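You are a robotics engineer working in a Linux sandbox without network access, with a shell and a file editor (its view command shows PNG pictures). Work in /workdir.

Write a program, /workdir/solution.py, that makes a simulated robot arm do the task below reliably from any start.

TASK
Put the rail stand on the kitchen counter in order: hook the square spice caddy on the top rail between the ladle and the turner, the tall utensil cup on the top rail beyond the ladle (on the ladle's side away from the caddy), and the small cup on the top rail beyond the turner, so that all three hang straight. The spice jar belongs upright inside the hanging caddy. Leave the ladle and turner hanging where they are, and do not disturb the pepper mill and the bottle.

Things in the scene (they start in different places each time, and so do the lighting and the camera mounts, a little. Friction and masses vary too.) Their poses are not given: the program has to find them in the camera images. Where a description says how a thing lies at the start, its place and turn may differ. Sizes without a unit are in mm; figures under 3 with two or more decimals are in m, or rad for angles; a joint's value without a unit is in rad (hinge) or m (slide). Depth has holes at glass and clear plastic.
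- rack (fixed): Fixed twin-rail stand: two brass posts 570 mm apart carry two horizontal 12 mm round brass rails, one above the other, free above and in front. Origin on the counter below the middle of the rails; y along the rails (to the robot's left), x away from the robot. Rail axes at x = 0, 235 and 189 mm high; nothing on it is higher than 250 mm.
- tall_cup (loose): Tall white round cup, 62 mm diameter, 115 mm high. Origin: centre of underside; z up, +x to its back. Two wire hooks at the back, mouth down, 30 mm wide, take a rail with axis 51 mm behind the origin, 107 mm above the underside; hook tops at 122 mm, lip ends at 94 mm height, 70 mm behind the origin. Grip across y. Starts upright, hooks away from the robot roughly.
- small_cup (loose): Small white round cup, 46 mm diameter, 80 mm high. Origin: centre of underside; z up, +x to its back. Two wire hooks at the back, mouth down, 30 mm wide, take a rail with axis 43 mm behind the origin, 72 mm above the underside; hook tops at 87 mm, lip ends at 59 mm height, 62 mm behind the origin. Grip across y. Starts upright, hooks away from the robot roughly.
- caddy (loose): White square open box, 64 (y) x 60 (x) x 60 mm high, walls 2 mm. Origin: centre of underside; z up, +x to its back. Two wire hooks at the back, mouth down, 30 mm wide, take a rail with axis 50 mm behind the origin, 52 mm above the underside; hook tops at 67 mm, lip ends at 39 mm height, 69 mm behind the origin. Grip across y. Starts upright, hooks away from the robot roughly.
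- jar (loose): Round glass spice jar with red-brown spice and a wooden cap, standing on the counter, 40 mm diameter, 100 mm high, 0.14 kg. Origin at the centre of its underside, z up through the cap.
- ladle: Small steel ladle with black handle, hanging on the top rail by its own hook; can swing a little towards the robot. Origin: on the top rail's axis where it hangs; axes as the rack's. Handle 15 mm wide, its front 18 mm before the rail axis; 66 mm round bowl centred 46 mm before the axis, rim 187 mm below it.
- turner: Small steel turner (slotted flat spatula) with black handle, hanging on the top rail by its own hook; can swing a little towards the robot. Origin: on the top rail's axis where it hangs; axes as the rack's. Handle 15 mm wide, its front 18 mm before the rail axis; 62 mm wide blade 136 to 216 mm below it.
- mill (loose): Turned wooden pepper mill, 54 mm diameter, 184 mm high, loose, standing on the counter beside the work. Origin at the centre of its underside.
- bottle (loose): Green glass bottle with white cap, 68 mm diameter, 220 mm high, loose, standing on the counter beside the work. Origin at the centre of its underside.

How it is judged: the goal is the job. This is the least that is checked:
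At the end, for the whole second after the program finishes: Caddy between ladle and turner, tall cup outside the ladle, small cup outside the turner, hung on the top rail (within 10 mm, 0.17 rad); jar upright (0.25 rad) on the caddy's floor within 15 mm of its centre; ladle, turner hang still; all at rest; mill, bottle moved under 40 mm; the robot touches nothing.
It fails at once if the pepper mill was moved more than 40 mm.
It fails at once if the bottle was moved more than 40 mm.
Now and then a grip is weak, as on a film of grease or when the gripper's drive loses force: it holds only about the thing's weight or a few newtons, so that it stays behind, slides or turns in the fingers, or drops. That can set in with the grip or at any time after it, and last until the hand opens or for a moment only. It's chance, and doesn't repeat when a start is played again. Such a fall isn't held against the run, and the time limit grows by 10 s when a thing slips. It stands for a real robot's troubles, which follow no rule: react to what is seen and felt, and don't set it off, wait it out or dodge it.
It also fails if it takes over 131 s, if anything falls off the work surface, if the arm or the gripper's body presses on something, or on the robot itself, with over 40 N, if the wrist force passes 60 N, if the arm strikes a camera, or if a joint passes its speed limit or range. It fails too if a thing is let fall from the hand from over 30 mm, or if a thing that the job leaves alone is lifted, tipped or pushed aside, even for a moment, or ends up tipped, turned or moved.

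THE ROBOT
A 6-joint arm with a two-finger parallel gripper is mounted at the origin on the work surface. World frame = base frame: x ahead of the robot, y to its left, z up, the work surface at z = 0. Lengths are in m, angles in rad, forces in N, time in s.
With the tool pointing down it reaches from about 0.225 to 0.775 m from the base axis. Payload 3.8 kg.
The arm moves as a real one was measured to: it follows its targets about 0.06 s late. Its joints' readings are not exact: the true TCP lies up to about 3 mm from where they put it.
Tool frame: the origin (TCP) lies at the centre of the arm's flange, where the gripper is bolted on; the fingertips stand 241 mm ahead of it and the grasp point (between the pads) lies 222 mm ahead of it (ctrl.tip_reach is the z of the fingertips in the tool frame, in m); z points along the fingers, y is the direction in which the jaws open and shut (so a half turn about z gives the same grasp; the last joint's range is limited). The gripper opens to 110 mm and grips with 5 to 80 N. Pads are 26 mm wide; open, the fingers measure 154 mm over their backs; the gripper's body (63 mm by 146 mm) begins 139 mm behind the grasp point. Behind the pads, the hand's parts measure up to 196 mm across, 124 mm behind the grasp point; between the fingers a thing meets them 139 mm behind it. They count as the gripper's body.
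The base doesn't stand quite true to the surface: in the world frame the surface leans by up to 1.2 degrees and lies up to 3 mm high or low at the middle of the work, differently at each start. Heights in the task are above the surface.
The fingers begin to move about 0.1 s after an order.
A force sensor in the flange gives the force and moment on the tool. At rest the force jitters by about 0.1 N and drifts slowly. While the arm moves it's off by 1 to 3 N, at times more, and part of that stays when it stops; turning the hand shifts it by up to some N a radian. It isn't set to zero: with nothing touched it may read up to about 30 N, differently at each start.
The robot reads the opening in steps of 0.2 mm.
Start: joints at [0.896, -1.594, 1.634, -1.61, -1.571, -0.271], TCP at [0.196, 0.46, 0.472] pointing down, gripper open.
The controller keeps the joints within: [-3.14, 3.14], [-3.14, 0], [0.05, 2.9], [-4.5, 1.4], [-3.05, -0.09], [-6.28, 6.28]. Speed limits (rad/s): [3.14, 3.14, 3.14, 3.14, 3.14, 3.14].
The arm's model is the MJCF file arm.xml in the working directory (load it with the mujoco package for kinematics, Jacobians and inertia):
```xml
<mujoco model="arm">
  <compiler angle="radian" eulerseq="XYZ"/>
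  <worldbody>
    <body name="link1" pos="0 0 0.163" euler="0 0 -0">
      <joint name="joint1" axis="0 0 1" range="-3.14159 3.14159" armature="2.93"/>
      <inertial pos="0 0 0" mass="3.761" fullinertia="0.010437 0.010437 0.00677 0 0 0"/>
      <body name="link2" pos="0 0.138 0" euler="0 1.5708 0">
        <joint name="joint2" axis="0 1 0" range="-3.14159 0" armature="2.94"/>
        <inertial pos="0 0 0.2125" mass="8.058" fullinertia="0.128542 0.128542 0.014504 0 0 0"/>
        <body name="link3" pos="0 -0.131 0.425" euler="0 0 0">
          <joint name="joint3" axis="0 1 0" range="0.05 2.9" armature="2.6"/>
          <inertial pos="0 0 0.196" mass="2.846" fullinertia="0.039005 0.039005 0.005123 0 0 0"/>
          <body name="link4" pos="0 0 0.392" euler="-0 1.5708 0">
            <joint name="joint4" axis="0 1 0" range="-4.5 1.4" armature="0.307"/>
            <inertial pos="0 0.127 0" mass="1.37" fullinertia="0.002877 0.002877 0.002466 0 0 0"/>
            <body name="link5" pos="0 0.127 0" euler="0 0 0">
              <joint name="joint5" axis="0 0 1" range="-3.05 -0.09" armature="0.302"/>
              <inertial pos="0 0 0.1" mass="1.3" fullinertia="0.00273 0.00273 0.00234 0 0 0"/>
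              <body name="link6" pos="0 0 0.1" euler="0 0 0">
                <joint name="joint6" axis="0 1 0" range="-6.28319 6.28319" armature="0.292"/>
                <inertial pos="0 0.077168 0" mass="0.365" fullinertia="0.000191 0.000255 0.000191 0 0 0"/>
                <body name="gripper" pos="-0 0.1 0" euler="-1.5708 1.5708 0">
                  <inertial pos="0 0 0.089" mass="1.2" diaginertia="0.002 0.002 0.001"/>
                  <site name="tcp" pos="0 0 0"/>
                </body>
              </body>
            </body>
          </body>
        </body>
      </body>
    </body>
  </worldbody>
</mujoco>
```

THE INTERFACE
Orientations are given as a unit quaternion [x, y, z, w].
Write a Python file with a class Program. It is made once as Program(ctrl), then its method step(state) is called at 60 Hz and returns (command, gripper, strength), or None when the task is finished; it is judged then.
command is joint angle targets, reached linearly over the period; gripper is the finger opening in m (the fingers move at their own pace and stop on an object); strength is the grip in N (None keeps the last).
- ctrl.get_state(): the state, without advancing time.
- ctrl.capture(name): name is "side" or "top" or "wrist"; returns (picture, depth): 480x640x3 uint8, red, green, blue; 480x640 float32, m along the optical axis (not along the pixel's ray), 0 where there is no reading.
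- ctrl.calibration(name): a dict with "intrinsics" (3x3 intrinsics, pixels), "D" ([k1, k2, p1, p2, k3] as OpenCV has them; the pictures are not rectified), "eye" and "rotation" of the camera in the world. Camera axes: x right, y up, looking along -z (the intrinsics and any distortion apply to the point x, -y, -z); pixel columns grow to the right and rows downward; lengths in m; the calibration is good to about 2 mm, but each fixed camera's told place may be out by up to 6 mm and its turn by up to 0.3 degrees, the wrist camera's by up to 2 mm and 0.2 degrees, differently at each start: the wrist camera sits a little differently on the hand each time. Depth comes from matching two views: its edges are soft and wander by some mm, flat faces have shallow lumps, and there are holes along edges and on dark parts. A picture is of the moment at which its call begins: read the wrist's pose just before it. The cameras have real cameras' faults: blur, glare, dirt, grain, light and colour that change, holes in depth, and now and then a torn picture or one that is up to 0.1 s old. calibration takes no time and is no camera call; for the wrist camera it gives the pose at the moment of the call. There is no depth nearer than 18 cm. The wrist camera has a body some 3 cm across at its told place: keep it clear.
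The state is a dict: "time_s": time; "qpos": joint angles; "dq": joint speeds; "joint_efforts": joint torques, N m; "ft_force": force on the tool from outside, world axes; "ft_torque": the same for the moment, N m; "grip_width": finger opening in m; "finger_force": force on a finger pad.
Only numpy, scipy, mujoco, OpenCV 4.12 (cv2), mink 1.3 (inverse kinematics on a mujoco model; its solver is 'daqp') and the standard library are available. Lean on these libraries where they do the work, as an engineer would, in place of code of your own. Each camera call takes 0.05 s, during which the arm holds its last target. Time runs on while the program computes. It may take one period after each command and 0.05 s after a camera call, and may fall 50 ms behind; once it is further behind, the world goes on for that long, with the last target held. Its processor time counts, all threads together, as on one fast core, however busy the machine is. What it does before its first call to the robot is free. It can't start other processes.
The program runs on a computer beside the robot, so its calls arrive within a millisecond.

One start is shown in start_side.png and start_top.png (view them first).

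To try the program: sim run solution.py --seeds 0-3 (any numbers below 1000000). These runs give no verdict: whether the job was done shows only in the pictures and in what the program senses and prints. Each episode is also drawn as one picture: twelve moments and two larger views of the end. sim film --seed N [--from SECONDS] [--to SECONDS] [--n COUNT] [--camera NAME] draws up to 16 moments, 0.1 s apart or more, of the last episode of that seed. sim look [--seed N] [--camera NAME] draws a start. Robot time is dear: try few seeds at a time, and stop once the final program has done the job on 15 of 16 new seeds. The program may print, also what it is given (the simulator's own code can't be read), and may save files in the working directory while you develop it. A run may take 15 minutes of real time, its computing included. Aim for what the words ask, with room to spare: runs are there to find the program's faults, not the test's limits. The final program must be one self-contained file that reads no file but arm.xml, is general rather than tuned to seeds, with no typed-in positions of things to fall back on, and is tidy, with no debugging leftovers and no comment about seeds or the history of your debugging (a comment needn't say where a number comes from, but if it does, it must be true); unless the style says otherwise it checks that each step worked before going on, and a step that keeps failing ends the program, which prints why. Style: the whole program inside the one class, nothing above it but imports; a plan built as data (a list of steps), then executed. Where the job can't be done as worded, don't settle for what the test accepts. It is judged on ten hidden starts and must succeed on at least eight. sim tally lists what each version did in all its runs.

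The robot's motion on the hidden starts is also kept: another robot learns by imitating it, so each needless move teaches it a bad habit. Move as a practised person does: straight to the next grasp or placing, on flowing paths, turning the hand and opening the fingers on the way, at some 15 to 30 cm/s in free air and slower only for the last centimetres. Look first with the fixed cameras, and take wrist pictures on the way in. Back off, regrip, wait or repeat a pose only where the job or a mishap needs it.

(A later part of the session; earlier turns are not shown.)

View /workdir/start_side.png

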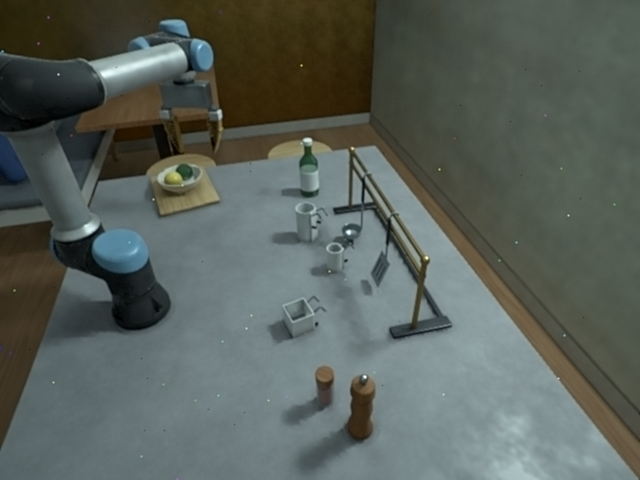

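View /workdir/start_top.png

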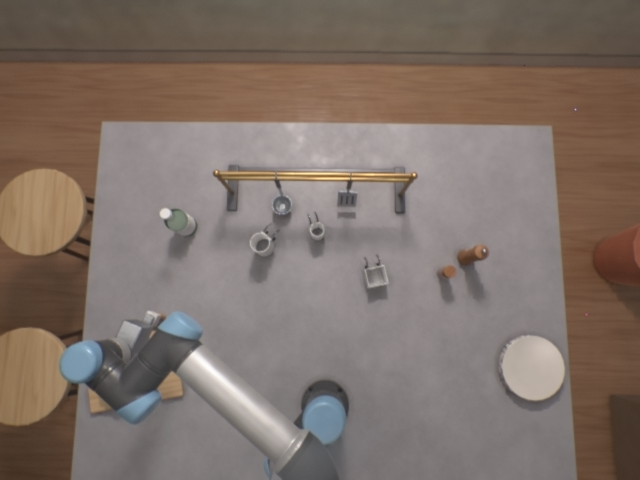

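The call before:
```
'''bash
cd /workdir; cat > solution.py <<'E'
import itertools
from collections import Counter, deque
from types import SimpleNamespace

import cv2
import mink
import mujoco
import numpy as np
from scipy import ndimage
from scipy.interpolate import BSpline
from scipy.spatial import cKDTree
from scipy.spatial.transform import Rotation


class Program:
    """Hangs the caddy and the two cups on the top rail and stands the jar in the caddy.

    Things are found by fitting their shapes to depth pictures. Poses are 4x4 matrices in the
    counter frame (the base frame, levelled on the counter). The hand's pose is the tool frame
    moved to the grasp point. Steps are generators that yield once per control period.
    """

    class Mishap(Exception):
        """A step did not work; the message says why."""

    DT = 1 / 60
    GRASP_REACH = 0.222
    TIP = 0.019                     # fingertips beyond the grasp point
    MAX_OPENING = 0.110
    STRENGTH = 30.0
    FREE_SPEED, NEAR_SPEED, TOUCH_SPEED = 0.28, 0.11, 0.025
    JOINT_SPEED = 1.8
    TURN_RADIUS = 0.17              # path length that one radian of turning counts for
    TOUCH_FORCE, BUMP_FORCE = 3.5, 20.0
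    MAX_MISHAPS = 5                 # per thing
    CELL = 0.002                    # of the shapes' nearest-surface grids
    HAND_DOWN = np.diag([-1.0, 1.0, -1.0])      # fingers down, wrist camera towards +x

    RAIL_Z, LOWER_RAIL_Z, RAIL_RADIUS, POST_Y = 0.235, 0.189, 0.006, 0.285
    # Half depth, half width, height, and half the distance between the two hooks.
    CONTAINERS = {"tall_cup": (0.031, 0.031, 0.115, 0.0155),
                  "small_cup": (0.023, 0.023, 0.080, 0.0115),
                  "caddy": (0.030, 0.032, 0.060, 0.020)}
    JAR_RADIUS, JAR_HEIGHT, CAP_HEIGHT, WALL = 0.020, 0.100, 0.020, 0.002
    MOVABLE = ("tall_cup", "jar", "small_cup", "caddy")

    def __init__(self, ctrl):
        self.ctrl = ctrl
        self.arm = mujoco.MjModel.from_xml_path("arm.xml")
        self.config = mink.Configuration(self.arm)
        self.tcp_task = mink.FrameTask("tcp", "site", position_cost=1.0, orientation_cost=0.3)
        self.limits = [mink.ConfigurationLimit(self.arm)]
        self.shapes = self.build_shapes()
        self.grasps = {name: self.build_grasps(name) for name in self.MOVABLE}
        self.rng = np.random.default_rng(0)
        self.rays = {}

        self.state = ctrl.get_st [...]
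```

```text
init 2.829669713973999 {'tall_cup': (3152, np.int64(30)), 'jar': (5184, np.int64(26)), 'small_cup': (2528, np.int64(24)), 'caddy': (676, np.int64(6))}
d/s_1799221999981.pkl 0.2976896440000001 0.0024822410000000517 ['caddy', 'tall_cup', 'jar', 'small_cup'] [-0.0028  0.0122  0.9999  0.0037]
   caddy [0.4038 0.2165] [ 0.      0.     -1.0281] 0.0 0.062 0.092 False 0.005 0.016
   tall_cup [0.5153 0.024 ] [ 0.      0.     -0.0834] 0.0 0.06 0.09 False 0.004 0.015
   jar [ 0.4154 -0.1366] [ 0.      0.     -0.0989] 0.0 0.04 0.07 False 0.042 0.015
   small_cup [ 0.5323 -0.0951] [ 0.0618 -0.1632  0.3617] 0.17 0.044 0.074 False 0.006 0.015
d/s_1799222017392.pkl 0.22279857499999967 0.002034241000000492 ['tall_cup', 'caddy', 'small_cup', 'jar'] [ 0.0194  0.0024  0.9998 -0.009 ]
   tall_cup [ 0.3429 -0.3382] [ 0.      0.     -0.8183] 0.0 0.06 0.09 False 0.004 0.018
   caddy [ 0.5528 -0.1953] [ 0.0869 -0.1514  0.5212] 0.17 0.062 0.092 False 0.005 0.019
   small_cup [0.4493 0.1042] [0.     0.     0.7328] 0.0 0.044 0.074 False 0.004 0.016
   jar [0.3738 0.3341] [0.     0.     0.0105] 0.0 0.04 0.07 False 0.041 0.014
d/s_1799222017396.pkl 0.2331422999999999 0.002235430999999899 ['tall_cup', 'caddy', 'jar', 'small_cup'] [-0.0137 -0.0031  0.9999  0.0085]
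   tall_cup [0.5587 0.385 ] [0.     0.     1.4235] 0.0 0.06 0.09 False 0.004 0.016
   caddy [ 0.5126 -0.1936] [ 0.0643 -0.1623  0.3773] 0.17 0.062 0.092 False 0.005 0.019
   jar [ 0.4452 -0.0149] [ 0.     0.    -0.086] 0.0 0.04 0.07 False 0.032 0.015
   small_cup [ 0.4315 -0.2718] [0.     0.     0.0211] 0.0 0.044 0.074 False 0.003 0.016
d/s_1799222017659.pkl 0.2199429550000005 0.0019089609999998203 ['caddy', 'tall_cup', 'small_cup', 'jar'] [ 0.0064  0.014   0.9999 -0.003 ]
   caddy [0.5334 0.2356] [0.     0.     0.1196] 0.0 0.062 0.092 False 0.004 0.015
   tall_cup [ 0.4951 -0.0834] [0.    0.    0.701] 0.0 0.06 0.09 False 0.004 0.017
   small_cup [ 0.3919 -0.339 ] [ 0.      0.     -0.7564] 0.0 0.044 0.074 False 0.004 0.017
   jar [0.4748 0.1501] [ 0.      0.     -0.0782] 0.0 0.04 0.07 False 0.031 0.015
Traceback (most recent call last):
  File "/workdir/off.py", line 14, in <module>
    P.ctrl=C(d);P.state=d['state'];t=time.process_time();P.survey();t1=time.process_time();plan=P.make_plan();print(f,t1-t,time.process_time()-t1,[n for a,n in plan if a=='pick'],P.counter[2])
                                                         ~~~~~~~~^^
  File "/workdir/solution.py", line 663, in survey
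    raise self.Mishap(f"the {name} is not to be seen")
solution.Program.Mishap: the caddy is not to be seen
```

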